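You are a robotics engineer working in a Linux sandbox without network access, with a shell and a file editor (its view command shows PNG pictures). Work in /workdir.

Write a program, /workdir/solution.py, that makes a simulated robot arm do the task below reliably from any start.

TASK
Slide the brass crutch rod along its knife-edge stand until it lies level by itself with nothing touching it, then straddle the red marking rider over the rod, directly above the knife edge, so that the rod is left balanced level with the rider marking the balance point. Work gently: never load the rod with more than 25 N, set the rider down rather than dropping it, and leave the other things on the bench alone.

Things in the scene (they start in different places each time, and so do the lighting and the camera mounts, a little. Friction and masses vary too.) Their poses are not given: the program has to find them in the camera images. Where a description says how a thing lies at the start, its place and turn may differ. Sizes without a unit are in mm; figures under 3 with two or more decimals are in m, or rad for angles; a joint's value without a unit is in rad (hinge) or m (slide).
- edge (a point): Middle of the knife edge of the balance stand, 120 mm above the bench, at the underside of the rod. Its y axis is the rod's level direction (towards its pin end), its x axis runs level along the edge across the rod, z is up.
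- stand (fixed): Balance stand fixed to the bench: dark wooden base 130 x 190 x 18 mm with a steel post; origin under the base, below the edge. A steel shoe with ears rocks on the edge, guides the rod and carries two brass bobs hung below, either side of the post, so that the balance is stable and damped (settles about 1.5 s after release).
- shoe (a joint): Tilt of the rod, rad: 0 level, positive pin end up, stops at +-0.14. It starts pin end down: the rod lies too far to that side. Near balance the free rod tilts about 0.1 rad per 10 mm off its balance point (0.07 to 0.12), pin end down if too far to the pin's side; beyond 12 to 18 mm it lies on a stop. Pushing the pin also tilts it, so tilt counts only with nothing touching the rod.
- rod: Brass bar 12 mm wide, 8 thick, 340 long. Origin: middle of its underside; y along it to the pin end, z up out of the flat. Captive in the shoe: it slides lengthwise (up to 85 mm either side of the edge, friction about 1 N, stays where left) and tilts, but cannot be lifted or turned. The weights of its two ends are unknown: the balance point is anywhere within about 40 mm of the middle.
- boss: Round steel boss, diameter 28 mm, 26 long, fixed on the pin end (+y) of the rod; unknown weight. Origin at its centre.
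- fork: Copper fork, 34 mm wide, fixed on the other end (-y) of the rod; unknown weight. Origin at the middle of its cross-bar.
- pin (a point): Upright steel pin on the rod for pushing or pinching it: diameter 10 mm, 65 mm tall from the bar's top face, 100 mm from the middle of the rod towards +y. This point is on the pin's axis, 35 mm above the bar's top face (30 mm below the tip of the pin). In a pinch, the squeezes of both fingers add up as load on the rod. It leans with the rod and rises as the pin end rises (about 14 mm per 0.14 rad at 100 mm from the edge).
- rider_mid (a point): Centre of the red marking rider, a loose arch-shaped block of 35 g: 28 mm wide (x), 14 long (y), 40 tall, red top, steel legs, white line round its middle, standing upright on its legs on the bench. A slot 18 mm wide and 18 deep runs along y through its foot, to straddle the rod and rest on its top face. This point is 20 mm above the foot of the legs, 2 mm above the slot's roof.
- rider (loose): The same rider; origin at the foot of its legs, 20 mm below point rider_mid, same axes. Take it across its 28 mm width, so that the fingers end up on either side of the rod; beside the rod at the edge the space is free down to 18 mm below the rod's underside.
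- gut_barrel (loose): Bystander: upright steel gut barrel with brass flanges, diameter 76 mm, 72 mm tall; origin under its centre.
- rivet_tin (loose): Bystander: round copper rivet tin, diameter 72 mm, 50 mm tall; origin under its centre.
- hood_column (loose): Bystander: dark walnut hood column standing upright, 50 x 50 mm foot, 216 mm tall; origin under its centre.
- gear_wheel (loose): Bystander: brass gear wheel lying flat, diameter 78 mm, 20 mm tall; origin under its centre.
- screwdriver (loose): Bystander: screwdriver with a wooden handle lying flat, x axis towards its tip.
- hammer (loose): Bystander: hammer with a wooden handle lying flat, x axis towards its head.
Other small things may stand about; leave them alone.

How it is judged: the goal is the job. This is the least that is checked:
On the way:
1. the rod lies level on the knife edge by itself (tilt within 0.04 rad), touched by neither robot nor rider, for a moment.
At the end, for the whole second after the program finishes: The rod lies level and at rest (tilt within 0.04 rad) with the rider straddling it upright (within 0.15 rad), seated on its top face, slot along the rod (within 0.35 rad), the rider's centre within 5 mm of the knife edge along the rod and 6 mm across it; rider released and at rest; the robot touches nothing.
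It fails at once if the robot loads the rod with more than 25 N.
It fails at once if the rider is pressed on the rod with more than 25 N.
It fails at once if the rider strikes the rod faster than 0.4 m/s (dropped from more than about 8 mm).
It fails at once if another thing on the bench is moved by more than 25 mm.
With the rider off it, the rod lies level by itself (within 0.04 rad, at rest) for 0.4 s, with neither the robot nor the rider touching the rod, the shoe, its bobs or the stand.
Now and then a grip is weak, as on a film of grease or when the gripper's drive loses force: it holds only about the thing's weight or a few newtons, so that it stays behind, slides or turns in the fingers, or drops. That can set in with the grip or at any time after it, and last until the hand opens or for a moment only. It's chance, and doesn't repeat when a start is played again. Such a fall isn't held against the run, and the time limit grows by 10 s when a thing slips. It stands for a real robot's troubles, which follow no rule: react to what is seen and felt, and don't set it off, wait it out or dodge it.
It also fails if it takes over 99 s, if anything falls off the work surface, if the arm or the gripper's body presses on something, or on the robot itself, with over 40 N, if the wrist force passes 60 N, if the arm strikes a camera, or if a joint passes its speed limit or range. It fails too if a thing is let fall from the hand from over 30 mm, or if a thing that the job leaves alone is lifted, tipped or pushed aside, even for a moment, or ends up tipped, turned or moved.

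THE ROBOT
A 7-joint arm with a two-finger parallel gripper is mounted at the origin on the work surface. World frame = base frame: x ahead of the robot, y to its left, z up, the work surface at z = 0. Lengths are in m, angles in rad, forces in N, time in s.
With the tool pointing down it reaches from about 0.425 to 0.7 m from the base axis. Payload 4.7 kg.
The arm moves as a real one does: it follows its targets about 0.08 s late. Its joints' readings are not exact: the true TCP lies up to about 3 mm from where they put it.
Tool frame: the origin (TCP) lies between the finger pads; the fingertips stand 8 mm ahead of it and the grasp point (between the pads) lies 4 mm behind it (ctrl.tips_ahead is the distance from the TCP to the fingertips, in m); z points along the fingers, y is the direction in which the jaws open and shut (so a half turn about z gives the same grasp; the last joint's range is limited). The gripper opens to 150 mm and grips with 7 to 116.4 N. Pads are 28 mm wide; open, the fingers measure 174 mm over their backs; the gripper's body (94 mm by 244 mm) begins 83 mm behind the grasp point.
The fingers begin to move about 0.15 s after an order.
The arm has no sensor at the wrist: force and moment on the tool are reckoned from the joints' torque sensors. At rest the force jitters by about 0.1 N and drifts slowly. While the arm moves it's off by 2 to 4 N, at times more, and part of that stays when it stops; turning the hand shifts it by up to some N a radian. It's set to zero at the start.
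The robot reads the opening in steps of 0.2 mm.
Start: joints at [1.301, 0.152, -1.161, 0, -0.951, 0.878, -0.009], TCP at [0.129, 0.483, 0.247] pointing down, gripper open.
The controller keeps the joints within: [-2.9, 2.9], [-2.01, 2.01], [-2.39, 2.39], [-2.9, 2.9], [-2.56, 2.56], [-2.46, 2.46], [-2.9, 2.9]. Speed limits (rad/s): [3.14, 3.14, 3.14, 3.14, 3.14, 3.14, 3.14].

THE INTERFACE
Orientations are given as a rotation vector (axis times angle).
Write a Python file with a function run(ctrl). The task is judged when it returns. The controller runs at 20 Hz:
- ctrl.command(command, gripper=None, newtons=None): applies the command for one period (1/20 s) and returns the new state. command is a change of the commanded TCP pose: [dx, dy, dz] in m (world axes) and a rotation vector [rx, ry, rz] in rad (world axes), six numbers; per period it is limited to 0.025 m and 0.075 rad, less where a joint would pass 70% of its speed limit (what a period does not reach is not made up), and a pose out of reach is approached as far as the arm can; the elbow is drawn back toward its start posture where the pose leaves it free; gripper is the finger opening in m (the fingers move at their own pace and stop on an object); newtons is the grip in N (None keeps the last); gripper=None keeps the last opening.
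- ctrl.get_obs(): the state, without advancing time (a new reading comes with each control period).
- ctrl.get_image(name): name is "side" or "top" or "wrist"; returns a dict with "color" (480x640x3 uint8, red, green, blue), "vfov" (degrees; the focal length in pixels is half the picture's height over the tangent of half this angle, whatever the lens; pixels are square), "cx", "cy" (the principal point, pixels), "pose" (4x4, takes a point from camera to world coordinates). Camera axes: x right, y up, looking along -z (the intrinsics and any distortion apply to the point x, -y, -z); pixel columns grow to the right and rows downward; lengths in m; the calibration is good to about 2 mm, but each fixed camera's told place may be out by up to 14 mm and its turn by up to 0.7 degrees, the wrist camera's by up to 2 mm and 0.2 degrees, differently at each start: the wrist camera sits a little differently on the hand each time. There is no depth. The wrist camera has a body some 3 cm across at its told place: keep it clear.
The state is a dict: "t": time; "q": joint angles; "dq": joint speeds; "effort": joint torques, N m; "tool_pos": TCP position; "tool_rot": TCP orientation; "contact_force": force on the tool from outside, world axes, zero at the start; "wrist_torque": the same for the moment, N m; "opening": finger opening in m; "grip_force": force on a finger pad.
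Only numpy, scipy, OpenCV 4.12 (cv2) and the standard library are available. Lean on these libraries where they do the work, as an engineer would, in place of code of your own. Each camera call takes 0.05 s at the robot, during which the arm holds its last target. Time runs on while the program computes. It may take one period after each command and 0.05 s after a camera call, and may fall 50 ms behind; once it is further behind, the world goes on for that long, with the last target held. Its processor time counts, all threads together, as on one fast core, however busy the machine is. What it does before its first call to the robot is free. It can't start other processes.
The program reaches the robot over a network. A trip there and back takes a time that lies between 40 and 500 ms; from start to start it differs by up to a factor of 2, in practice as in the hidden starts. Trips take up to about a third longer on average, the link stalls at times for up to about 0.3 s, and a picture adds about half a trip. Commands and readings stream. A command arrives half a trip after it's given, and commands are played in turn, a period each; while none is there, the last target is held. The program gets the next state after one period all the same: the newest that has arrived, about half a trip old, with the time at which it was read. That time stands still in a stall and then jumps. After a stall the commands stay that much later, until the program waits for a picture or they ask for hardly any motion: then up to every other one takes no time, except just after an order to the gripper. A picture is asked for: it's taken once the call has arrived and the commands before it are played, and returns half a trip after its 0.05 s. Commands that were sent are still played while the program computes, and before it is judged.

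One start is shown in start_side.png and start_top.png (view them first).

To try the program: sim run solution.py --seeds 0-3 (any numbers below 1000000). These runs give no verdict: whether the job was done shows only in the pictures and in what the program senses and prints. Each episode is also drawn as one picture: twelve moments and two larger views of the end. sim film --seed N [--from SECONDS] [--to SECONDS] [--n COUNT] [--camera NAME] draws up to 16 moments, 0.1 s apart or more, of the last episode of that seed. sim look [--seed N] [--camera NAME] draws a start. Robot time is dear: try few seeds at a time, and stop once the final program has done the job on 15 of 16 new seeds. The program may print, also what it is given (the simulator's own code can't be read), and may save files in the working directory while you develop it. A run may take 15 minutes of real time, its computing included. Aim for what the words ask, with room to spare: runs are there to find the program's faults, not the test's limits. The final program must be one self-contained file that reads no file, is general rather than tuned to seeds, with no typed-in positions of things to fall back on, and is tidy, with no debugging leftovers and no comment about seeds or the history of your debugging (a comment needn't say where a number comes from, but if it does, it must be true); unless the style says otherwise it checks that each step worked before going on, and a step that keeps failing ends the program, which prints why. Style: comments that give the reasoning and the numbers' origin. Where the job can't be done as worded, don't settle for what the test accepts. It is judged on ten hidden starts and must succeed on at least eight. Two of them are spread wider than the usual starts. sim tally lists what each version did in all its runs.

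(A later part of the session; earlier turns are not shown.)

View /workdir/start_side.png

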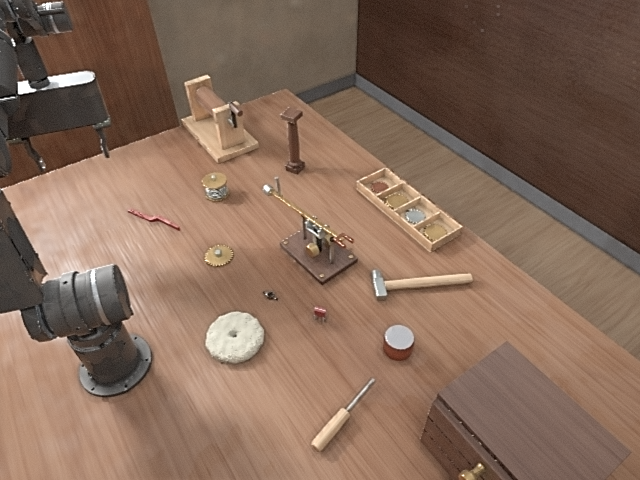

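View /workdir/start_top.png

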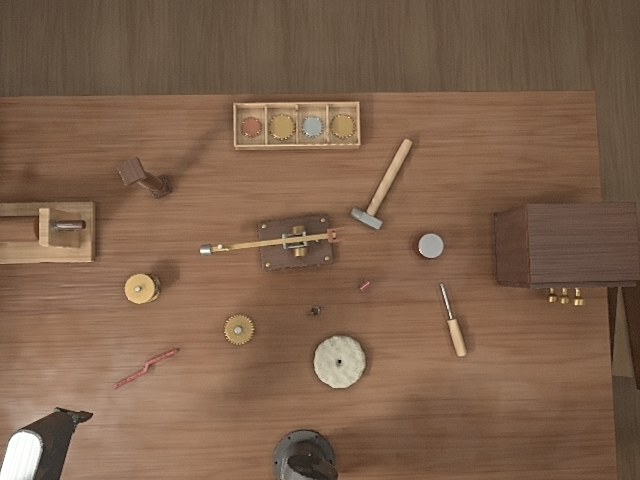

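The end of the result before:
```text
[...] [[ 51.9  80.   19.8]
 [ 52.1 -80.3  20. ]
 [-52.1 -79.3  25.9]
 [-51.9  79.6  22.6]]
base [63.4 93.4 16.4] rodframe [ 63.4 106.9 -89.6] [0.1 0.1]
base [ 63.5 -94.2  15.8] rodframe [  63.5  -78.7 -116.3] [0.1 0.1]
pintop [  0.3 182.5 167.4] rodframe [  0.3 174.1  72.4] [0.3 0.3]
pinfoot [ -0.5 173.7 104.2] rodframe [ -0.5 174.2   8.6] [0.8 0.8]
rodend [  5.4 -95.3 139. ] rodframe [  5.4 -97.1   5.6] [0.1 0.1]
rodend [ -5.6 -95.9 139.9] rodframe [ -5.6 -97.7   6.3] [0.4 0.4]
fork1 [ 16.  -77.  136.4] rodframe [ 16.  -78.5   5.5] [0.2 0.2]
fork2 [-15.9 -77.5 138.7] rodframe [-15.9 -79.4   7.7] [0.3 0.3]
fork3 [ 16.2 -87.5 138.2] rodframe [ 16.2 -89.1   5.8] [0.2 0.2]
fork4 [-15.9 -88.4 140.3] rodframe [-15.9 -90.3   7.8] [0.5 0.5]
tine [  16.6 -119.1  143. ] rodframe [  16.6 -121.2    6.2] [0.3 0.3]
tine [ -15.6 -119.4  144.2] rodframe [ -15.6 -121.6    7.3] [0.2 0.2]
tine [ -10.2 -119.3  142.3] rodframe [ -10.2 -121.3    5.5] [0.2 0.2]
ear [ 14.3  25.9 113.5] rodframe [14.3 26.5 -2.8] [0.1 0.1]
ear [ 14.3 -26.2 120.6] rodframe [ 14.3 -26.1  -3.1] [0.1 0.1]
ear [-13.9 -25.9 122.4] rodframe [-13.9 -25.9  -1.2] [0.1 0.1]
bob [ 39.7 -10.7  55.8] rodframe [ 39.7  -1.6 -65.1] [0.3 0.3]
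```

```bash
cd /workdir; cat > kin.py <<'E'
import pickle,numpy as np
from scipy.spatial.transform import Rotation as R
np.set_printoptions(precision=4,suppress=True,linewidth=150)
log,sh=pickle.load(open('d/probe.pkl','rb'))
Q=np.array([o['q'] for _,o in log]);P=np.array([o['tool_pos'] for _,o in log]);Rt=R.from_rotvec([o['tool_rot'] for _,o in log])
import itertools
best=[]
for sg in itertools.product([1,-1],repeat=2):
    ax=[('z',1),('y',1),('y',-1),('z',sg[0]),('y',-1),('y',1),('z',sg[1])]
    r=R.identity(len(Q));Rs=[]
    for j,(a,s) in enumerate(ax):
        r=r*R.from_euler(a,s*Q[:,j]);Rs.append(r.as_matrix())
    d=(r.inv()*Rt);print(sg,d.as_rotvec().std(0),d[0].as_rotvec())
    A=np.concatenate([np.tile(np.eye(3)[:,2:],(len(Q),1,1))]+[Rs[j][:,:,[0,2]] for j in (1,2,4,5)]+[Rs[0][:,:,:2]],2).reshape(len(Q)*3,-1)
    x=np.linalg.lstsq(A,P.ravel(),rcond=None)[0];print(x,np.abs(A@x-P.ravel()).max())
E
python3 kin.py
cat > col.py <<'E'
import cv2,numpy as np
out=[]
for s in [0,19,22,27,34,40,46,59]:
  row=[]
  for c in ['top','side']:
    a=cv2.imread(f'L/{c}_{s}.png');l=np.log(cv2.GaussianBlur(a.astype(np.float32),(0,0),.8)+12)
    m=l[...,2]+l[...,0]-2*l[...,1];m-=np.median(m)
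    sl=(slice(170,390),slice(100,520))
    row+=[a[sl],cv2.cvtColor(np.clip(m*400+60,0,255).astype(np.uint8),8)[sl]]
  out.append(np.hstack(row))
cv2.imwrite('m.png',np.vstack(out))
E
python3 col.py
```

View /workdir/m.png

```text
(1, 1) [0. 0. 0.] [ 0. -0.  0.]
[ 0.2402  0.0011  0.3408 -0.0016  0.3724  0.0011  0.1161 -0.0011  0.3522 -0.002   0.0046] 0.00038831033474787113
(1, -1) [0.     0.     1.3832] [ 0.     -0.     -0.0187]
[ 0.2402  0.0011  0.3408 -0.0016  0.3724  0.0011  0.1161 -0.0011  0.3522 -0.002   0.0046] 0.00038831033474787113
(-1, 1) [0.1034 0.048  0.0541] [-0.0086 -0.0001 -0.0023]
[ 0.0241 -0.0462  0.279   0.4289  0.3323 -0.363  -0.3161 -0.0312  0.2071  0.0735  0.0029] 0.03215762850888754
(-1, -1) [0.1181 0.     1.371 ] [-0.0086 -0.     -0.021 ]
[ 0.0241 -0.0462  0.279   0.4289  0.3323 -0.363  -0.3161 -0.0312  0.2071  0.0735  0.0029] 0.03215762850888754
```

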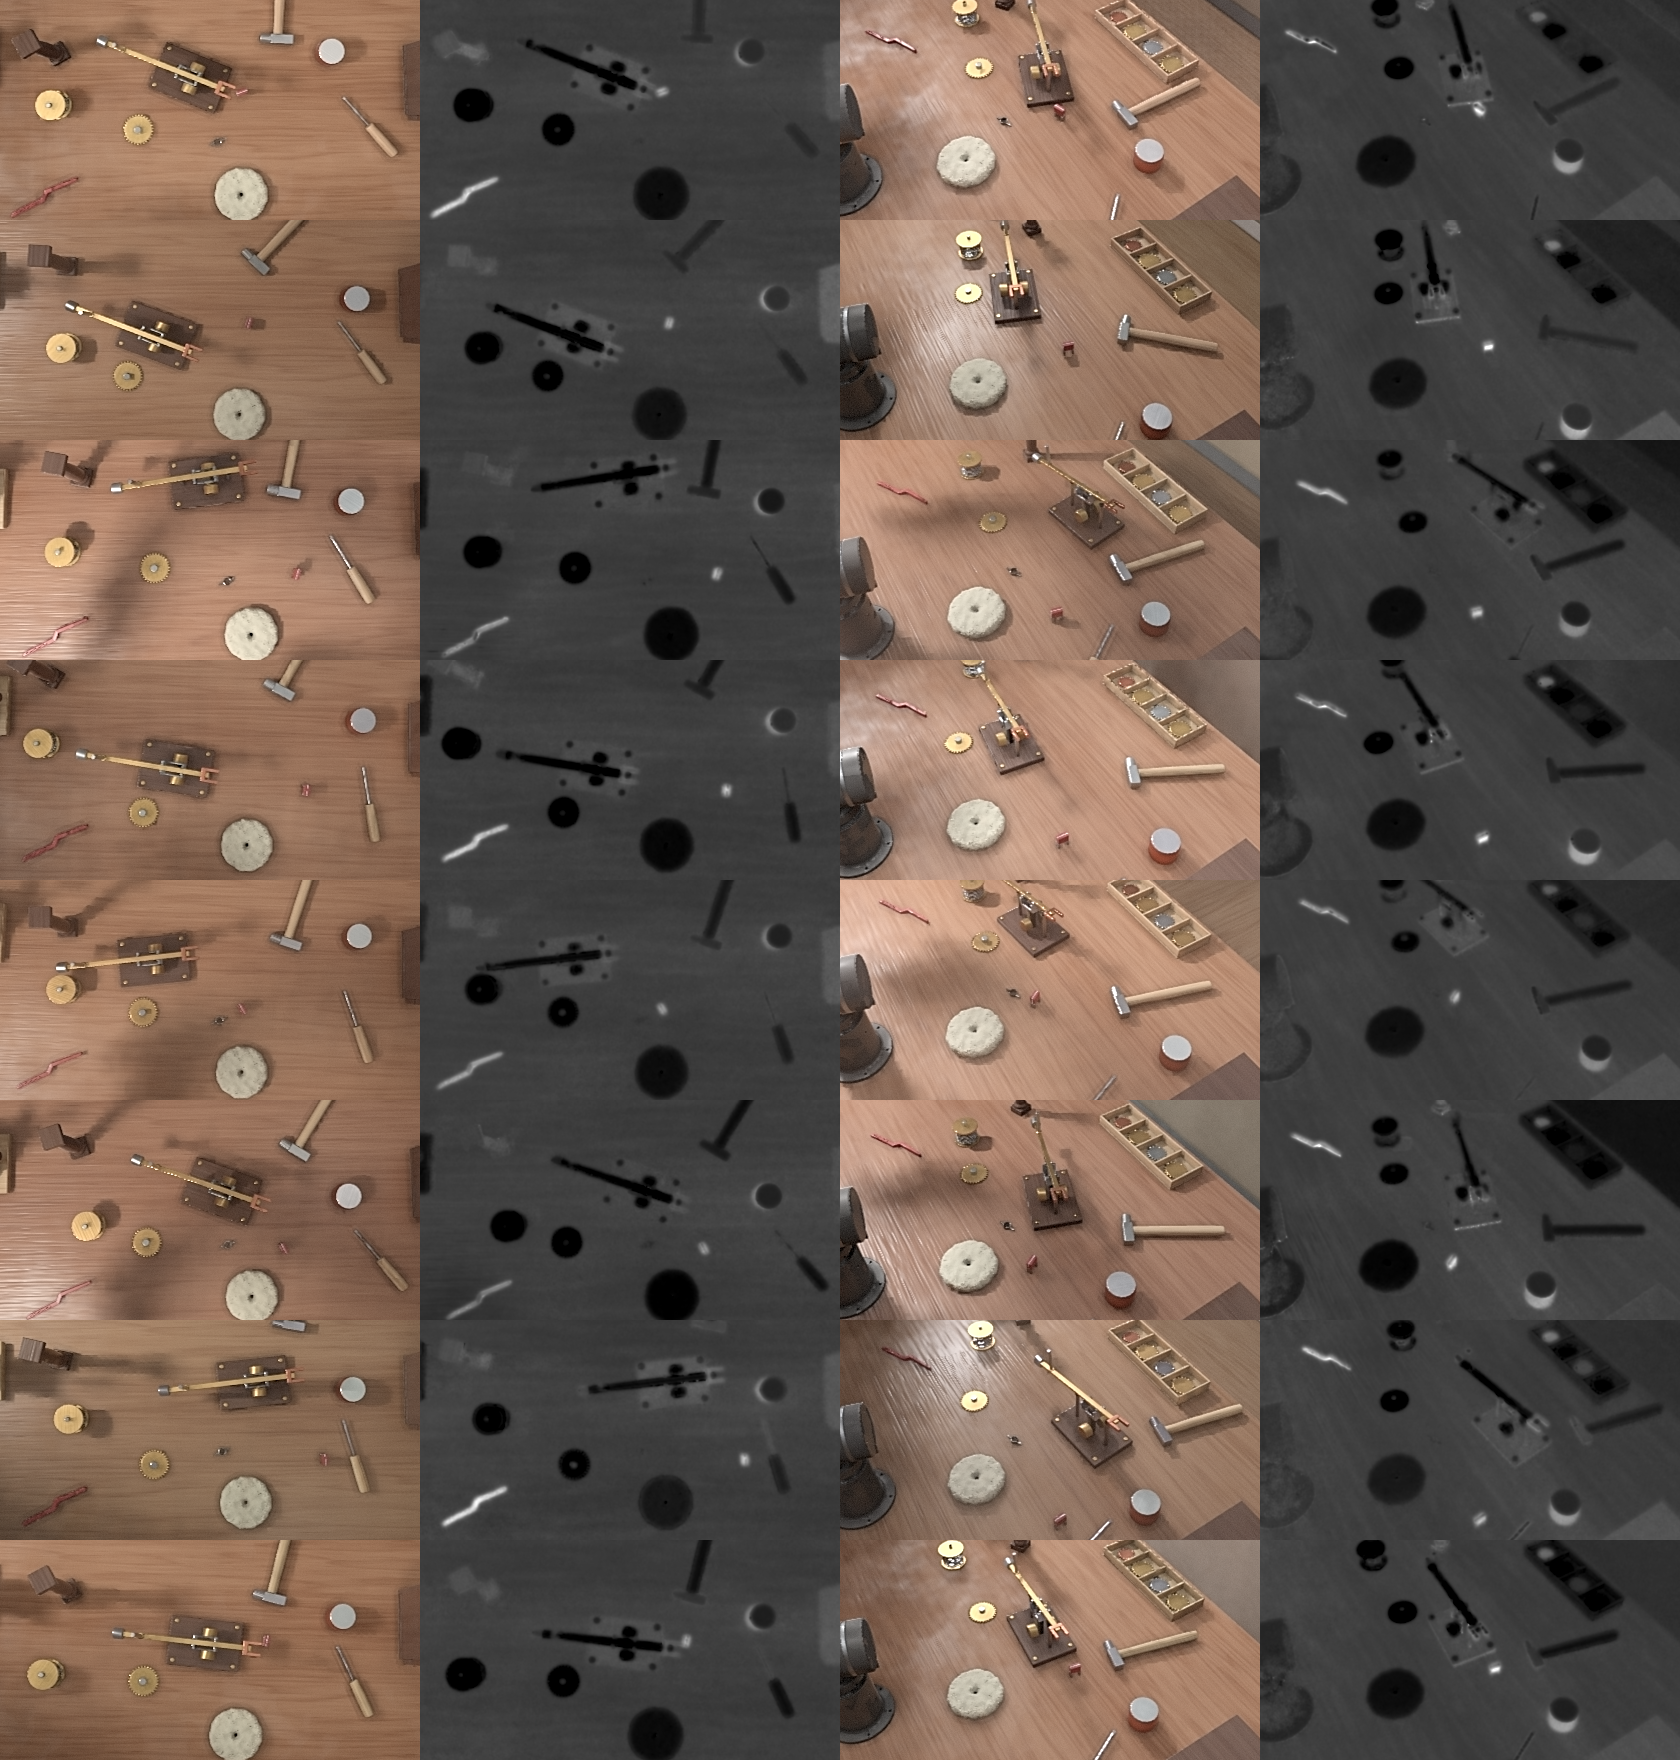

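```bash
cd /workdir; cat > p1.py <<'E'
"""Balance the crutch rod on its knife edge and mark the balance point with the rider.

Plan
 1. The fixed cameras give rough places of the stand and the rider, and a height map of the
    other things. The wrist camera makes every measurement that matters.
 2. The rod is slid by pushing its pin with one of the open fingers. That loads it with its
    1 N of friction only, where even the lightest pinch would add 2 x 7 N. After each push the
    hand leaves, and the tilt of the free rod tells where the next push must end.
 3. The rider is picked up, measured in the fingers, and lowered by feel onto the rod.
 4. The result is measured. What is off (rod, rider, a rider that fell) is put right.

Units are m, rad, N and s. A hand pose is (x, y, z, yaw, lean): the tool points down, turned by
yaw about the vertical and leaning about the axis of its jaws. Frames are 4x4 matrices.
"""
from itertools import combinations, permutations, product

import cv2
import numpy as np
from scipy import ndimage
from scipy.optimize import least_squares
from scipy.spatial.transform import Rotation

# ---- From the task description
PERIOD = 0.05
EDGE_Z = 0.120
ROD_HALF_WIDTH, ROD_THICK, ROD_HALF_LENGTH = 0.006, 0.008, 0.170
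PIN_Y, PIN_RADIUS, PIN_HEIGHT = 0.100, 0.005, 0.065
TILT_STOP = 0.14
TILT_PER_M = 10.0                       # nominal; the true gain is between 7 and 12
BASE_HALF, BASE_TOP = (0.065, 0.095), 0.018
RIDER_HALF, RIDER_HEIGHT, SLOT_DEPTH = (0.014, 0.007), 0.040, 0.018
SEAT_Z = EDGE_Z + ROD_THICK - SLOT_DEPTH    # height of the seated rider's foot
TIPS_AHEAD, PAD_HALF = 0.008, 0.014

# ---- Triangulated from wrist pictures
SCREWS = np.array([[x, y, 0.020] for x in (-0.052, 0.052) for y in (-0.080, 0.080)])
SCREW_RADIUS = 0.005
FORK_BAR, FORK_TIP, FORK_HALF, TINE_WIDTH = (-0.164, -0.152), -0.196, 0.017, 0.006

# ---- Fitted to logged joint angles and TCP positions
SHOULDER = np.array([0.0, 0.0, 0.240])
WRIST_TO_TCP = 0.352
WRIST_REACH = (0.33, 0.78)              # shoulder to wrist; the stretched arm measures 0.83


class Failure(Exception):
    """A step that could not be done; the message says why."""


# ======================================================================== geometry

def frame(origin, rotation=None):
    T = np.eye(4)
    T[:3, 3] = origin
    if rotation is not None:
        T[:3, :3] = rotation.as_matrix()
    return T


def turn(axis, angle):
    return Rotation.from_euler(axis, angle)


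def apply(T, points):
    return np.asarray(points) @ T[:3, :3].T + T[:3, 3]


def heading(T):
    """Direction of a frame's x axis about the vertical."""
    return np.arctan2(T[1, 0], T[0, 0])


def wrap(angle, period=2 * np.pi):
    return (angle + period / 2) % period - period / 2


def hand_rotation(yaw, lean):
    """At yaw 0 the jaws open along world y and the camera sits on the +x side of the hand.
    A positive lean moves the wrist towards the camera's side."""
    return turn("z", yaw) * turn("y", np.pi + lean)


def hand_frame(pose):
    return frame(pose[:3], hand_rotation(*pose[3:]))


def reachable(pose):
    """Wrist within the arm's reach, and the last joint (about azimuth - yaw) well in range."""
    wrist = apply(hand_frame(pose), [0, 0, -WRIST_TO_TCP])
    return (WRIST_REACH[0] < np.linalg.norm(wrist - SHOULDER) < WRIST_REACH[1]
            and abs(pose[3] - np.arctan2(wrist[1], wrist[0])) < 2.3)


def rod_frame(stand, slide, tilt):
    """slide is how far the rod's middle lies to the pin's side of the edge."""
    return stand @ frame([0, 0, EDGE_Z], turn("x", tilt)) @ frame([0, slide, 0])


def box_points(low, high, step=np.inf):
    """A lattice filling a box; its corners only if no step is given."""
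    axes = [np.linspace(a, b, int((b - a) / step) + 2) for a, b in zip(low, high)]
    return np.stack(np.meshgrid(*axes), -1).reshape(-1, 3)


def disc(radius):
    return cv2.getStructuringElement(cv2.MORPH_ELLIPSE, (2 * int(round(radius)) + 1,) * 2)


# ======================================================================== pictures

CELL = 0.003                            # bench maps: about one pixel of the top camera
MAP_X, MAP_Y = np.arange(0.15, 0.85, CELL), np.arange(-0.72, 0.72, CELL)
MAP_XY = np.stack(np.meshgrid(MAP_X, MAP_Y, indexing="ij"), -1)


class View:
    """A picture with its camera model, in logarithmic colours so that shading cancels.

    red = ln R + ln B - 2 ln G is flat over the wooden bench, grain and shadows included. It
    lies about 0.5 above the bench's value on the rider and 0.3 below it on brass.
    """

    def __init__(self, shot):
        self.pose = np.array(shot["pose"], float)
        self.centre = np.array([shot["cx"], shot["cy"]])
        self.focal = shot["color"].shape[0] / 2 / np.tan(np.radians(shot["vfov"]) / 2)
        self.log = cv2.log(shot["color"].astype(np.float32) + 12)   # 12 tames noise in the dark
        r, g, b = cv2.split(self.log)
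        self.grey, self.warm, self.red = (r + g + b) / 3, r - b, r + b - 2 * g
        self.red -= np.median(self.red[:340:4, ::4])    # the wrist's lower rows show the hand

    def project(self, points):
        p = (np.asarray(points) - self.pose[:3, 3]) @ self.pose[:3, :3]
        return self.centre + self.focal * p[..., :2] * [1, -1] / -p[..., 2:]

    def on_plane(self, pixels, z):
        d = (np.asarray(pixels, float) - self.centre) * [1, -1] / self.focal
        d = np.concatenate([d, -np.ones_like(d[..., :1])], -1) @ self.pose[:3, :3].T
        return self.pose[:3, 3] + d * (z - self.pose[2, 3]) / d[..., 2:]

    def pixels_per_m(self, point):
        return self.focal / ((self.pose[:3, 3] - point) @ self.pose[:3, 2])

    def sample(self, image, points):
        """Image values at a 2-D array of world points; 0 outside the picture."""
        return cv2.remap(image, self.project(points).astype(np.float32), None, cv2.INTER_LINEAR)

    def bench_map(self, image, z):
        """The image as seen from straight above, for things at height z."""
        return self.sample(image, np.dstack([MAP_XY, np.full(MAP_XY.shape[:2], z)]))


def find_stand(top):
    """Rough frame of the stand: a rectangle darker than all four of its sides, crossed by a
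    brass line. The rod starts too far towards its pin, so its longer overhang marks +y."""
    grey = top.bench_map(top.grey, BASE_TOP)
    brass = np.clip(-top.bench_map(top.red, EDGE_Z), 0, 0.25)
    radius = np.linalg.norm(MAP_XY, axis=2)
    in_reach = ((radius > 0.35) & (radius < 0.78)).astype(np.float32)
    layers = cv2.resize(cv2.merge([grey, brass, in_reach]), None, fx=0.5, fy=0.5,
                        interpolation=cv2.INTER_AREA)
    cell, size = 2 * CELL, 260
    middle = MAP_XY[:2 * layers.shape[0], :2 * layers.shape[1]].mean((0, 1))

    def mean(image, x, y, wide, long):
        """Mean over a rectangle centred (x, y) from each cell."""
        box = cv2.blur(image, (int(long / cell) | 1, int(wide / cell) | 1))
        return np.roll(box, (-round(x / cell), -round(y / cell)), (0, 1))

    best, (hx, hy), gap = (-np.inf,), BASE_HALF, 0.009
    for yaw in np.arange(-np.pi / 2, np.pi / 2, 0.06):
        spin = turn("z", yaw).as_matrix()[:2, :2]
        shift = (np.array(layers.shape[:2]) - 1) / 2 - spin @ np.full(2, (size - 1) / 2)
        warp = np.c_[spin[::-1, ::-1], shift[::-1]]
        g, b, ok = cv2.split(cv2.warpAffine(layers, warp, (size, size),
                                            flags=cv2.INTER_LINEAR | cv2.WARP_INVERSE_MAP))
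        sides = [mean(g, s * (hx + gap), 0, cell, 0.16) - mean(g, s * (hx - gap), 0, cell, 0.16)
                 for s in (-1, 1)]
        sides += [mean(g, 0, s * (hy + gap), 0.11, cell) - mean(g, 0, s * (hy - gap), 0.11, cell)
                  for s in (-1, 1)]
        score = (np.clip(sides, -1, 0.3).mean(0) + 2 * mean(b, 0, 0, cell, 0.18)
                 - sum(mean(b, s * 0.024, 0, cell, 0.18) for s in (-1, 1)) / 2) * (ok > 0.5)
        at = np.unravel_index(score.argmax(), score.shape)
        if score[at] > best[0]:
            ends = [mean(b, 0, s * 0.15, 0.02, 0.06)[at] for s in (-1, 1)]
            xy = middle + spin @ (np.array(at) - (size - 1) / 2) * cell
            best = (score[at], xy, yaw + np.pi * (ends[0] > ends[1]))
    if best[0] < 0.25:
        raise Failure("the stand is not in the top camera's picture")
    return frame([*best[1], 0], turn("z", best[2]))


def screw_pixels(view, near):
    """Centres of bright, brassy spots of a screw's size within 150 mm of a point."""
    r = SCREW_RADIUS * view.pixels_per_m(near)
    cue = view.grey - 2 * view.red
    spots = cv2.GaussianBlur(cue, (0, 0), 0.6 * r) - cv2.GaussianBlur(cue, (0, 0), 1.5 * r)
    peaks = np.argwhere((spots == cv2.dilate(spots, disc(2 * r))) & (spots > 0.12))[:, ::-1]
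    peaks = peaks[np.linalg.norm(view.on_plane(peaks, SCREWS[0, 2]) - near, axis=1) < 0.15]
    half = int(1.7 * r + 1)
    offsets = np.mgrid[-half:half + 1, -half:half + 1][::-1]
    distance, centres = np.hypot(*offsets), []
    for centre in peaks.astype(float):
        for _ in range(2):
            patch = cv2.getRectSubPix(cue, (2 * half + 1,) * 2, tuple(centre))
            ring, core = patch[abs(distance - half) < 0.7], np.median(patch[distance < 0.7 * r])
            level = (patch - np.median(ring)) / max(core - np.median(ring), 0.1)
            weight = np.clip((level - 0.3) / 0.4, 0, 1) * (distance < half) + 1e-9
            centre = centre + (offsets * weight).sum((1, 2)) / weight.sum()
        # A screw has dark wood all round it; one that is partly covered would mislead.
        if core - np.median(ring) > 0.4 and level[abs(distance - half) < 0.7].max() < 0.55:
            centres.append(centre)
    return np.array(centres).reshape(-1, 2)


def fit_stand(view, guess, slack, at_least=3):
    """The stand's frame from the screws in its base, within slack of a guess; or None."""
    pixels = screw_pixels(view, apply(guess, [0, 0, SCREWS[0, 2]]))
    spots = view.on_plane(pixels, SCREWS[0, 2])[:, :2] @ [1, 1j]
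    model = SCREWS[:, :2] @ [1, 1j]
    best = None
    for (i, j), (a, b) in product(combinations(range(4), 2), permutations(spots, 2)):
        spin = (a - b) / (model[i] - model[j])
        origin = (a + b - spin * (model[i] + model[j])) / 2
        moved = abs(origin - guess[:2, 3] @ [1, 1j])
        if (abs(abs(spin) - 1) > 0.04 or moved > slack
                or abs(wrap(np.angle(spin) - heading(guess))) > 5 * slack):
            continue
        misses = abs((origin + spin * model)[:, None] - spots)
        seen = misses.min(1) < 0.004
        if best is None or (seen.sum(), -moved) > best[0]:
            best = ((seen.sum(), -moved), seen, misses.argmin(1)[seen], origin, np.angle(spin))
    if best is None or best[0][0] < at_least:
        return None
    _, seen, which, origin, yaw = best

    def residuals(p):
        # Height is left free within the arm's 3 mm of error: 3 mm weigh as much as 0.3 pixels.
        screws = apply(frame(p[:3], turn("z", p[3])), SCREWS[seen])
        return np.r_[(view.project(screws) - pixels[which]).ravel(), 100 * p[2]]

    p = least_squares(residuals, [origin.real, origin.imag, 0, yaw], method="lm").x
    return frame(p[:3], turn("z", p[3]))


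def edge_strength(view, direction):
    """Colour change across lines that run along a picture direction, capped so that one
    glint can't outvote a long plain edge."""
    nx, ny = np.array([-direction[1], direction[0]]) / np.hypot(*direction)
    smooth = cv2.GaussianBlur(view.log, (0, 0), 0.7)
    change = (cv2.Sobel(smooth, cv2.CV_32F, 1, 0) * float(nx / 8)
              + cv2.Sobel(smooth, cv2.CV_32F, 0, 1) * float(ny / 8))
    r, g, b = cv2.split(change)
    strength = cv2.sqrt(((r + g + b) / 3) ** 2 + 4 * (r + b - 2 * g) ** 2)
    return strength / (strength + 0.15)


def fit_rod(view, stand):
    """(slide, tilt) of the rod from a picture taken obliquely across it; or None.

    Seen so, tilt turns the rod's image about the edge. It is searched together with a sideways
    shift, which takes up any error common to the whole length. The fork then gives the slide.
    """
    def world(x, y, z, tilt):
        x, y, z, tilt = np.broadcast_arrays(x, y, z, tilt)
        return apply(stand, np.stack([x, y * np.cos(tilt) - z * np.sin(tilt),
                                      EDGE_Z + y * np.sin(tilt) + z * np.cos(tilt)], -1))

    def best_line(image, lines, ys, tilts, shifts):
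        tilt, shift = (a.reshape(-1, 1) for a in np.meshgrid(tilts, shifts))
        score = sum(w * view.sample(image, world(x + shift, ys, z, tilt)).mean(1)
                    for x, z, w in lines)
        i = score.argmax()
        return tilt[i, 0], shift[i, 0], score[i]

    w, near = ROD_HALF_WIDTH, np.sign(apply(np.linalg.inv(stand), view.pose[:3, 3])[0])
    brass = np.clip(-cv2.GaussianBlur(view.red, (0, 0), 1.0), 0, 0.2) / 0.2
    band = [(x * w, ROD_THICK / 2, k) for x, k in ((-0.6, 0.5), (0.6, 0.5), (-2, -0.3), (2, -0.3))]
    tilt, shift, score = best_line(brass, band, np.linspace(-0.11, 0.13, 60),
                                   np.arange(-0.17, 0.171, 0.005), np.arange(-3, 3.1) / 1000)
    if score < 0.4:
        return None

    ends = view.project(world(0, np.array([-0.1, 0.1]), 0, tilt))
    along = ends[1] - ends[0]
    along_edges, cross_edges = edge_strength(view, along), edge_strength(view, along[::-1] * [1, -1])

    def best_slide(tilt, shift):
        slides = np.arange(-0.09, 0.09, 0.0003)[:, None]
        across = np.linspace(-1, 1, 15)

        def mean(image, x, y):
            return view.sample(image, world(x + shift, y + slides, ROD_THICK, tilt)).mean(1)

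        tines = np.repeat([-1, 1], 3) * (FORK_HALF - TINE_WIDTH * np.tile([0.3, 0.5, 0.7], 2))
        score = (mean(cross_edges, across * 0.9 * FORK_HALF, FORK_BAR[1])
                 + mean(cross_edges, across * 0.6 * FORK_HALF, FORK_BAR[0])
                 + mean(cross_edges, tines, FORK_TIP)
                 # The brass bar runs up to the copper cross-bar and stops there.
                 + mean(brass, 0, FORK_BAR[1] + 0.022 + 0.02 * across)
                 - mean(brass, 0, np.mean(FORK_BAR) + 0.004 * across)
                 - mean(brass, 0, -ROD_HALF_LENGTH - 0.022 + 0.02 * across))
        return slides[score.argmax(), 0]

    slide = best_slide(tilt, shift)
    ys = slide + np.linspace(FORK_BAR[1] + 0.005, PIN_Y - 0.015, 200)
    ys = ys[abs(ys) > 0.032]                            # the shoe's own edges lie within
    edges = [(-w, ROD_THICK, 1), (w, ROD_THICK, 1), (near * w, 0, 1)]
    tilt, shift, _ = best_line(along_edges, edges, ys, tilt + np.arange(-0.024, 0.0241, 0.001),
                               shift + np.arange(-2, 2.1, 0.25) / 1000)
    return best_slide(tilt, shift), tilt


def rider_candidates(views):
    """Places of small isolated red spots on the bench, likeliest first. The long red clock hand
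    and the copper tin are red as well, but have more red 33 to 42 mm from any point of them."""
    ring = disc(0.042 / CELL) - np.pad(disc(0.033 / CELL), 3)
    radius = np.linalg.norm(MAP_XY, axis=2)
    maps = []
    for view in views:
        red = cv2.GaussianBlur(view.bench_map(view.red, 0.03), (0, 0), 0.004 / CELL)
        maps.append(np.maximum(red - cv2.dilate(red, ring), 0) * (radius > 0.28) * (radius < 0.78))
    # The cameras may disagree by some 30 mm, and one of them may not see the rider at all.
    score = maps[0] + sum(0.7 * m for m in maps[1:])
    for m in maps[1:]:
        score = score + np.minimum(maps[0], cv2.dilate(m, disc(0.035 / CELL)))
    peaks = np.argwhere((score == cv2.dilate(score, disc(0.04 / CELL))) & (score > 0.08))
    return [MAP_XY[i, j] for i, j in sorted(peaks, key=lambda at: -score[tuple(at)])]


def height_map(top, stand):
    """A generous height for whatever isn't bare bench in the top picture (stand excluded).

    Dark wood is taken to be as tall as the hood column, anything over 50 mm wide as tall as the
    gut barrel, and the rest (tools lying flat, small parts) as 25 mm.
    """
    red, warm, grey = (cv2.GaussianBlur(top.bench_map(image, 0), (0, 0), 1.0)
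                       for image in (top.red, top.warm, top.grey))

    def against_bench(image):
        small = cv2.resize(image, None, fx=1 / 8, fy=1 / 8, interpolation=cv2.INTER_AREA)
        return image - cv2.resize(ndimage.median_filter(small, 11), image.shape[::-1])

    dark = (red > 0.035) & (grey < np.median(grey) - 0.2) & (warm < np.median(warm) - 0.03)
    other = (abs(against_bench(red)) > 0.05) | (abs(against_bench(warm)) > 0.16)
    local = (MAP_XY - stand[:2, 3]) @ stand[:2, :2]
    own = (abs(local) < np.add(BASE_HALF, 0.02)).all(2)
    own |= (abs(local[..., 0]) < 0.035) & (abs(local[..., 1] - 0.07) < 0.24)

    def blobs(mask, width):
        mask = cv2.morphologyEx((mask & ~own).astype(np.uint8), cv2.MORPH_CLOSE, disc(2))
        return cv2.morphologyEx(mask, cv2.MORPH_OPEN, disc(width / 2 / CELL))

    return np.maximum.reduce([0.025 * blobs(other | dark, 0.006), 0.072 * blobs(other, 0.05),
                              0.216 * blobs(dark, 0.03)])
E
cat > t1.py <<'E'
exec(open('p1.py').read())
import pickle,time
np.set_printoptions(precision=4,suppress=True,linewidth=150)
log,sh=pickle.load(open('d/probe.pkl','rb'))
out=[]
for s in range(60):
    V=[View(dict(sh[k][1],color=cv2.imread(f'L/{c}_{s}.png')[...,::-1])) for k,c in enumerate(['top','side'])]
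    t=time.process_time();st=find_stand(V[0]);t1=time.process_time();s2=fit_stand(V[0],st,0.02);t2=time.process_time();rc=rider_candidates(V[:1]);t3=time.process_time();H=height_map(V[0],st);t4=time.process_time()
    print(s,st[:2,3],round(heading(st),2),None if s2 is None else np.r_[s2[:3,3]-st[:3,3],heading(s2)-heading(st)],len(rc),rc[0],np.round([t1-t,t2-t1,t3-t2,t4-t3],2))
    a=V[0].bench_map(cv2.imread(f'L/top_{s}.png'),0)
    for h,c in((.02,(0,255,0)),(.07,(0,255,255)),(.2,(0,0,255))):
        cv2.drawContours(a,cv2.findContours((H>h).astype(np.uint8),1,1)[0],-1,c,1)
    px=lambda p:(int((p[1]-MAP_Y[0])/CELL),int((p[0]-MAP_X[0])/CELL))
    cv2.line(a,px(st[:,3]),px(apply(st,[0,.2,0])),(255,0,0),1);cv2.circle(a,px(rc[0]),9,(255,255,255),1)
    out.append(a[::-1,::-1])
cv2.imwrite('m.png',np.vstack([np.hstack(out[i*4:i*4+4]) for i in range(8)]))
cv2.imwrite('m2.png',np.vstack([np.hstack(out[i*4:i*4+4]) for i in range(8,15)]))
st=find_stand(View(sh[0][1]))
for k in [3,4,6,7,8,10]:
    v=View(sh[k][1]);t=time.process_time();s=fit_stand(v,st,.04,2);print(k,s[:3,3],heading(s),fit_rod(v,s),time.process_time()-t)
E
python3 t1.py
```

View /workdir/m.png

```text
0 [0.5822 0.0563] -0.43 None 1 [ 0.534 -0.102] [0.17 0.01 0.02 0.03]
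1 [0.6458 0.0614] 0.35 [ 0.0075 -0.0006 -0.0042  0.0153] 1 [ 0.429 -0.429] [0.17 0.01 0.02 0.03]
2 [0.5491 0.0018] -0.37 None 1 [ 0.447 -0.15 ] [0.17 0.01 0.01 0.03]
3 [ 0.594  -0.0299] 0.05 [ 0.0082  0.0098 -0.0047 -0.0194] 1 [ 0.51  -0.408] [0.17 0.01 0.02 0.03]
4 [ 0.5655 -0.0883] -0.37 [-0.0058 -0.0125 -0.0061  0.0064] 1 [ 0.438 -0.339] [0.16 0.01 0.01 0.03]
5 [0.586  0.0809] -0.13 [ 0.0051  0.0181 -0.0015 -0.0435] 1 [ 0.378 -0.279] [0.16 0.01 0.01 0.03]
6 [ 0.6626 -0.1183] -0.07 [-0.0041 -0.0083 -0.0025 -0.0512] 2 [ 0.531 -0.339] [0.15 0.01 0.01 0.03]
7 [0.594  0.1136] -0.25 [-0.0049 -0.0173 -0.0021 -0.0128] 1 [ 0.363 -0.342] [0.16 0.01 0.01 0.03]
8 [0.6725 0.122 ] 0.29 [ 0.0059 -0.0174 -0.0015 -0.1004] 1 [ 0.465 -0.165] [0.16 0.01 0.01 0.03]
9 [0.62   0.0235] 0.23 [ 0.0042  0.0116 -0.006   0.0048] 1 [ 0.327 -0.339] [0.17 0.01 0.02 0.03]
10 [ 0.5839 -0.1191] -0.25 [ 0.0043  0.0033 -0.007  -0.072 ] 1 [ 0.369 -0.246] [0.19 0.01 0.02 0.03]
11 [0.5472 0.0797] -0.37 [-0.0115 -0.011  -0.008  -0.0115] 1 [ 0.354 -0.339] [0.17 0.01 0.02 0.03]
12 [0.5959 0.0337] -0.31 None 2 [ 0.414 -0.288] [0.18 0.01 0.02 0.04]
13 [0.6551 0.1104] 2.89 None 1 [ 0.426 -0.306] [0.19 0.01 0.02 0.04]
14 [0.662  0.1073] -2.91 None 1 [ 0.375 -0.318] [0.19 0.01 0.02 0.03]
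15 [0.627  0.0819] 2.71 None 1 [ 0.369 -0.324] [0.17 0.01 0.01 0.03]
16 [0.596  0.0191] -0.13 [-0.0002 -0.0197 -0.0061  0.0167] 1 [ 0.498 -0.138] [0.15 0.01 0.01 0.03]
17 [ 0.6421 -0.0688] -0.07 [ 0.0006  0.0111 -0.0002 -0.0662] 1 [ 0.399 -0.309] [0.19 0.01 0.02 0.03]
18 [ 0.4792 -0.0549] -0.31 [-0.0054 -0.0168 -0.0067 -0.0618] 1 [ 0.375 -0.267] [0.18 0.01 0.02 0.05]
19 [0.4767 0.1136] -0.37 [-0.0005  0.0121 -0.0048  0.0056] 2 [ 0.504 -0.12 ] [0.19 0.01 0.02 0.04]
20 [ 0.5737 -0.0773] -0.01 [ 0.0059  0.0104 -0.0054  0.0184] 1 [ 0.387 -0.201] [0.19 0.01 0.02 0.05]
21 [0.5121 0.1385] -0.37 [-0.0034 -0.0186  0.0013  0.0502] 1 [ 0.489 -0.282] [0.2  0.01 0.02 0.04]
22 [0.6716 0.0066] 0.17 [-0.0001 -0.0158  0.0009 -0.0496] 2 [ 0.423 -0.24 ] [0.19 0.01 0.02 0.03]
23 [ 0.6447 -0.0891] -0.31 [-0.0001  0.0005 -0.0058 -0.0336] 1 [ 0.465 -0.21 ] [0.2  0.01 0.02 0.04]
24 [ 0.5552 -0.1191] -0.01 [-0.      0.01   -0.0039 -0.0234] 1 [ 0.384 -0.315] [0.18 0.01 0.01 0.03]
25 [ 0.4514 -0.0432] -0.07 [ 0.0057  0.0074 -0.0079 -0.0227] 1 [ 0.447 -0.402] [0.19 0.01 0.02 0.03]
26 [ 0.5245 -0.1466] 0.11 [ 0.0024  0.0083 -0.0069  0.0266] 1 [ 0.372 -0.276] [0.2  0.01 0.02 0.03]
27 [0.4977 0.0997] -0.19 None 1 [ 0.432 -0.267] [0.19 0.01 0.02 0.03]
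28 [0.5213 0.1106] -0.43 [-0.0062 -0.0089 -0.0067  0.0325] 1 [ 0.531 -0.207] [0.19 0.01 0.02 0.04]
29 [ 0.4595 -0.0029] -0.19 [-0.001   0.0087 -0.0017  0.0105] 1 [ 0.39  -0.438] [0.19 0.01 0.02 0.04]
30 [ 0.6512 -0.0932] 0.05 [ 0.0003  0.0197 -0.0015  0.0419] 1 [ 0.498 -0.162] [0.19 0.01 0.02 0.04]
31 [ 0.6092 -0.1197] -0.01 [ 0.0026  0.0128 -0.0075 -0.0466] 1 [ 0.507 -0.234] [0.2  0.01 0.02 0.03]
32 [0.6455 0.0731] -0.13 [-0.004  -0.02   -0.0005  0.0002] 1 [ 0.465 -0.321] [0.19 0.01 0.02 0.03]
33 [0.6438 0.0653] -0.19 None 2 [ 0.516 -0.216] [0.17 0.01 0.02 0.03]
34 [0.5689 0.1131] 0.05 [-0.0001  0.0196 -0.0059  0.0389] 1 [ 0.435 -0.102] [0.17 0.01 0.01 0.03]
35 [ 0.6408 -0.1001] 0.35 [0.0001 0.007  0.0001 0.0137] 1 [ 0.36  -0.336] [0.17 0.01 0.02 0.03]
36 [0.483 0.034] 3.01 None 1 [ 0.387 -0.315] [0.17 0.01 0.02 0.03]
37 [ 0.6655 -0.0398] 0.23 None 1 [ 0.471 -0.33 ] [0.17 0.01 0.01 0.03]
38 [ 0.5521 -0.032 ] 0.05 None 1 [ 0.444 -0.171] [0.19 0.01 0.01 0.04]
39 [0.4902 0.1561] 2.95 None 1 [ 0.459 -0.177] [0.2  0.01 0.02 0.04]
40 [ 0.5428 -0.0473] -0.37 [-0.0055 -0.0006 -0.0047  0.0141] 1 [ 0.381 -0.21 ] [0.2  0.01 0.02 0.03]
41 [0.552  0.0508] -2.91 None 1 [ 0.492 -0.162] [0.18 0.01 0.02 0.03]
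42 [0.599  0.0547] 0.11 None 1 [ 0.417 -0.318] [0.16 0.01 0.01 0.03]
43 [ 0.5674 -0.1736] 0.23 [-0.0003  0.0141  0.0028  0.0144] 2 [ 0.435 -0.321] [0.17 0.01 0.02 0.04]
44 [0.5008 0.0213] 0.35 [-0.0002  0.0075 -0.0047  0.0453] 1 [ 0.456 -0.348] [0.19 0.01 0.02 0.04]
45 [ 0.5128 -0.1247] 0.23 [-0.0001 -0.0138  0.0005  0.0068] 1 [ 0.432 -0.333] [0.19 0.01 0.02 0.03]
46 [ 0.6047 -0.1255] 0.05 [ 0.0078 -0.0077 -0.004   0.0472] 2 [ 0.408 -0.315] [0.19 0.01 0.02 0.03]
47 [ 0.6337 -0.0699] -0.25 [ 0.0037  0.0172  0.001  -0.0514] 2 [ 0.447 -0.285] [0.2  0.01 0.01 0.04]
48 [0.5897 0.0295] -3.03 None 1 [ 0.435 -0.414] [0.19 0.01 0.02 0.03]
49 [ 0.5067 -0.0399] 0.11 [ 0.0033 -0.0033 -0.0029 -0.0076] 1 [ 0.465 -0.354] [0.19 0.01 0.02 0.03]
50 [0.6928 0.1183] 0.41 [ 0.004   0.0009  0.002  -0.0404] 1 [ 0.462 -0.348] [0.19 0.01 0.02 0.03]
51 [ 0.4995 -0.1347] -0.25 [-0.0006 -0.0007 -0.0059 -0.0016] 1 [ 0.36  -0.351] [0.18 0.01 0.02 0.04]
52 [0.5234 0.1295] -0.43 [-0.0051 -0.0113 -0.0021  0.034 ] 1 [ 0.396 -0.276] [0.19 0.01 0.02 0.03]
53 [0.5609 0.0153] 0.41 [ 0.0018  0.008  -0.0008 -0.0497] 1 [ 0.486 -0.18 ] [0.21 0.01 0.02 0.04]
54 [ 0.6132 -0.053 ] 0.05 [ 0.0011  0.0068 -0.0017  0.0094] 1 [ 0.417 -0.249] [0.19 0.01 0.02 0.04]
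55 [0.5416 0.0423] -0.19 [-0.0009 -0.0157 -0.0073 -0.0484] 1 [ 0.495 -0.243] [0.18 0.01 0.02 0.04]
56 [ 0.5615 -0.0974] 0.17 [ 0.0018  0.0071 -0.006   0.0651] 1 [ 0.504 -0.306] [0.2  0.01 0.02 0.03]
57 [0.4755 0.0228] -0.13 [ 0.     -0.015  -0.0012 -0.0015] 1 [ 0.387 -0.393] [0.17 0.01 0.02 0.03]
58 [0.4884 0.1502] -0.31 None 1 [ 0.507 -0.243] [0.18 0.01 0.02 0.04]
59 [ 0.5065 -0.0175] -0.13 [-0.0013  0.014   0.001   0.0026] 1 [ 0.507 -0.165] [0.21 0.01 0.02 0.04]
3 [0.5613 0.0333 0.0003] -0.38082056525582914 (np.float64(0.06869999999999721), np.float64(0.1460000000000003)) 0.10058236800000131
4 [0.5612 0.0337 0.0006] -0.3821740614620245 (np.float64(0.07259999999999714), np.float64(0.1460000000000003)) 0.09375514099999904
6 [0.5622 0.0335 0.0012] -0.3811595331192058 (np.float64(0.07409999999999711), np.float64(-0.13399999999999995)) 0.091575449999997
7 [0.5606 0.0333 0.0002] -0.38078242720986394 (np.float64(0.07559999999999709), np.float64(0.006000000000000165)) 0.09656593300000083
8 [0.5627 0.0328 0.0008] -0.38094656963233153 (np.float64(0.08399999999999694), np.float64(-0.16899999999999998)) 0.09581541400000049
Traceback (most recent call last):
  File "/workdir/t1.py", line 20, in <module>
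    v=View(sh[k][1]);t=time.process_time();s=fit_stand(v,st,.04,2);print(k,s[:3,3],heading(s),fit_rod(v,s),time.process_time()-t)
                                                                           ~^^^^^^
TypeError: 'NoneType' object is not subscriptable
```

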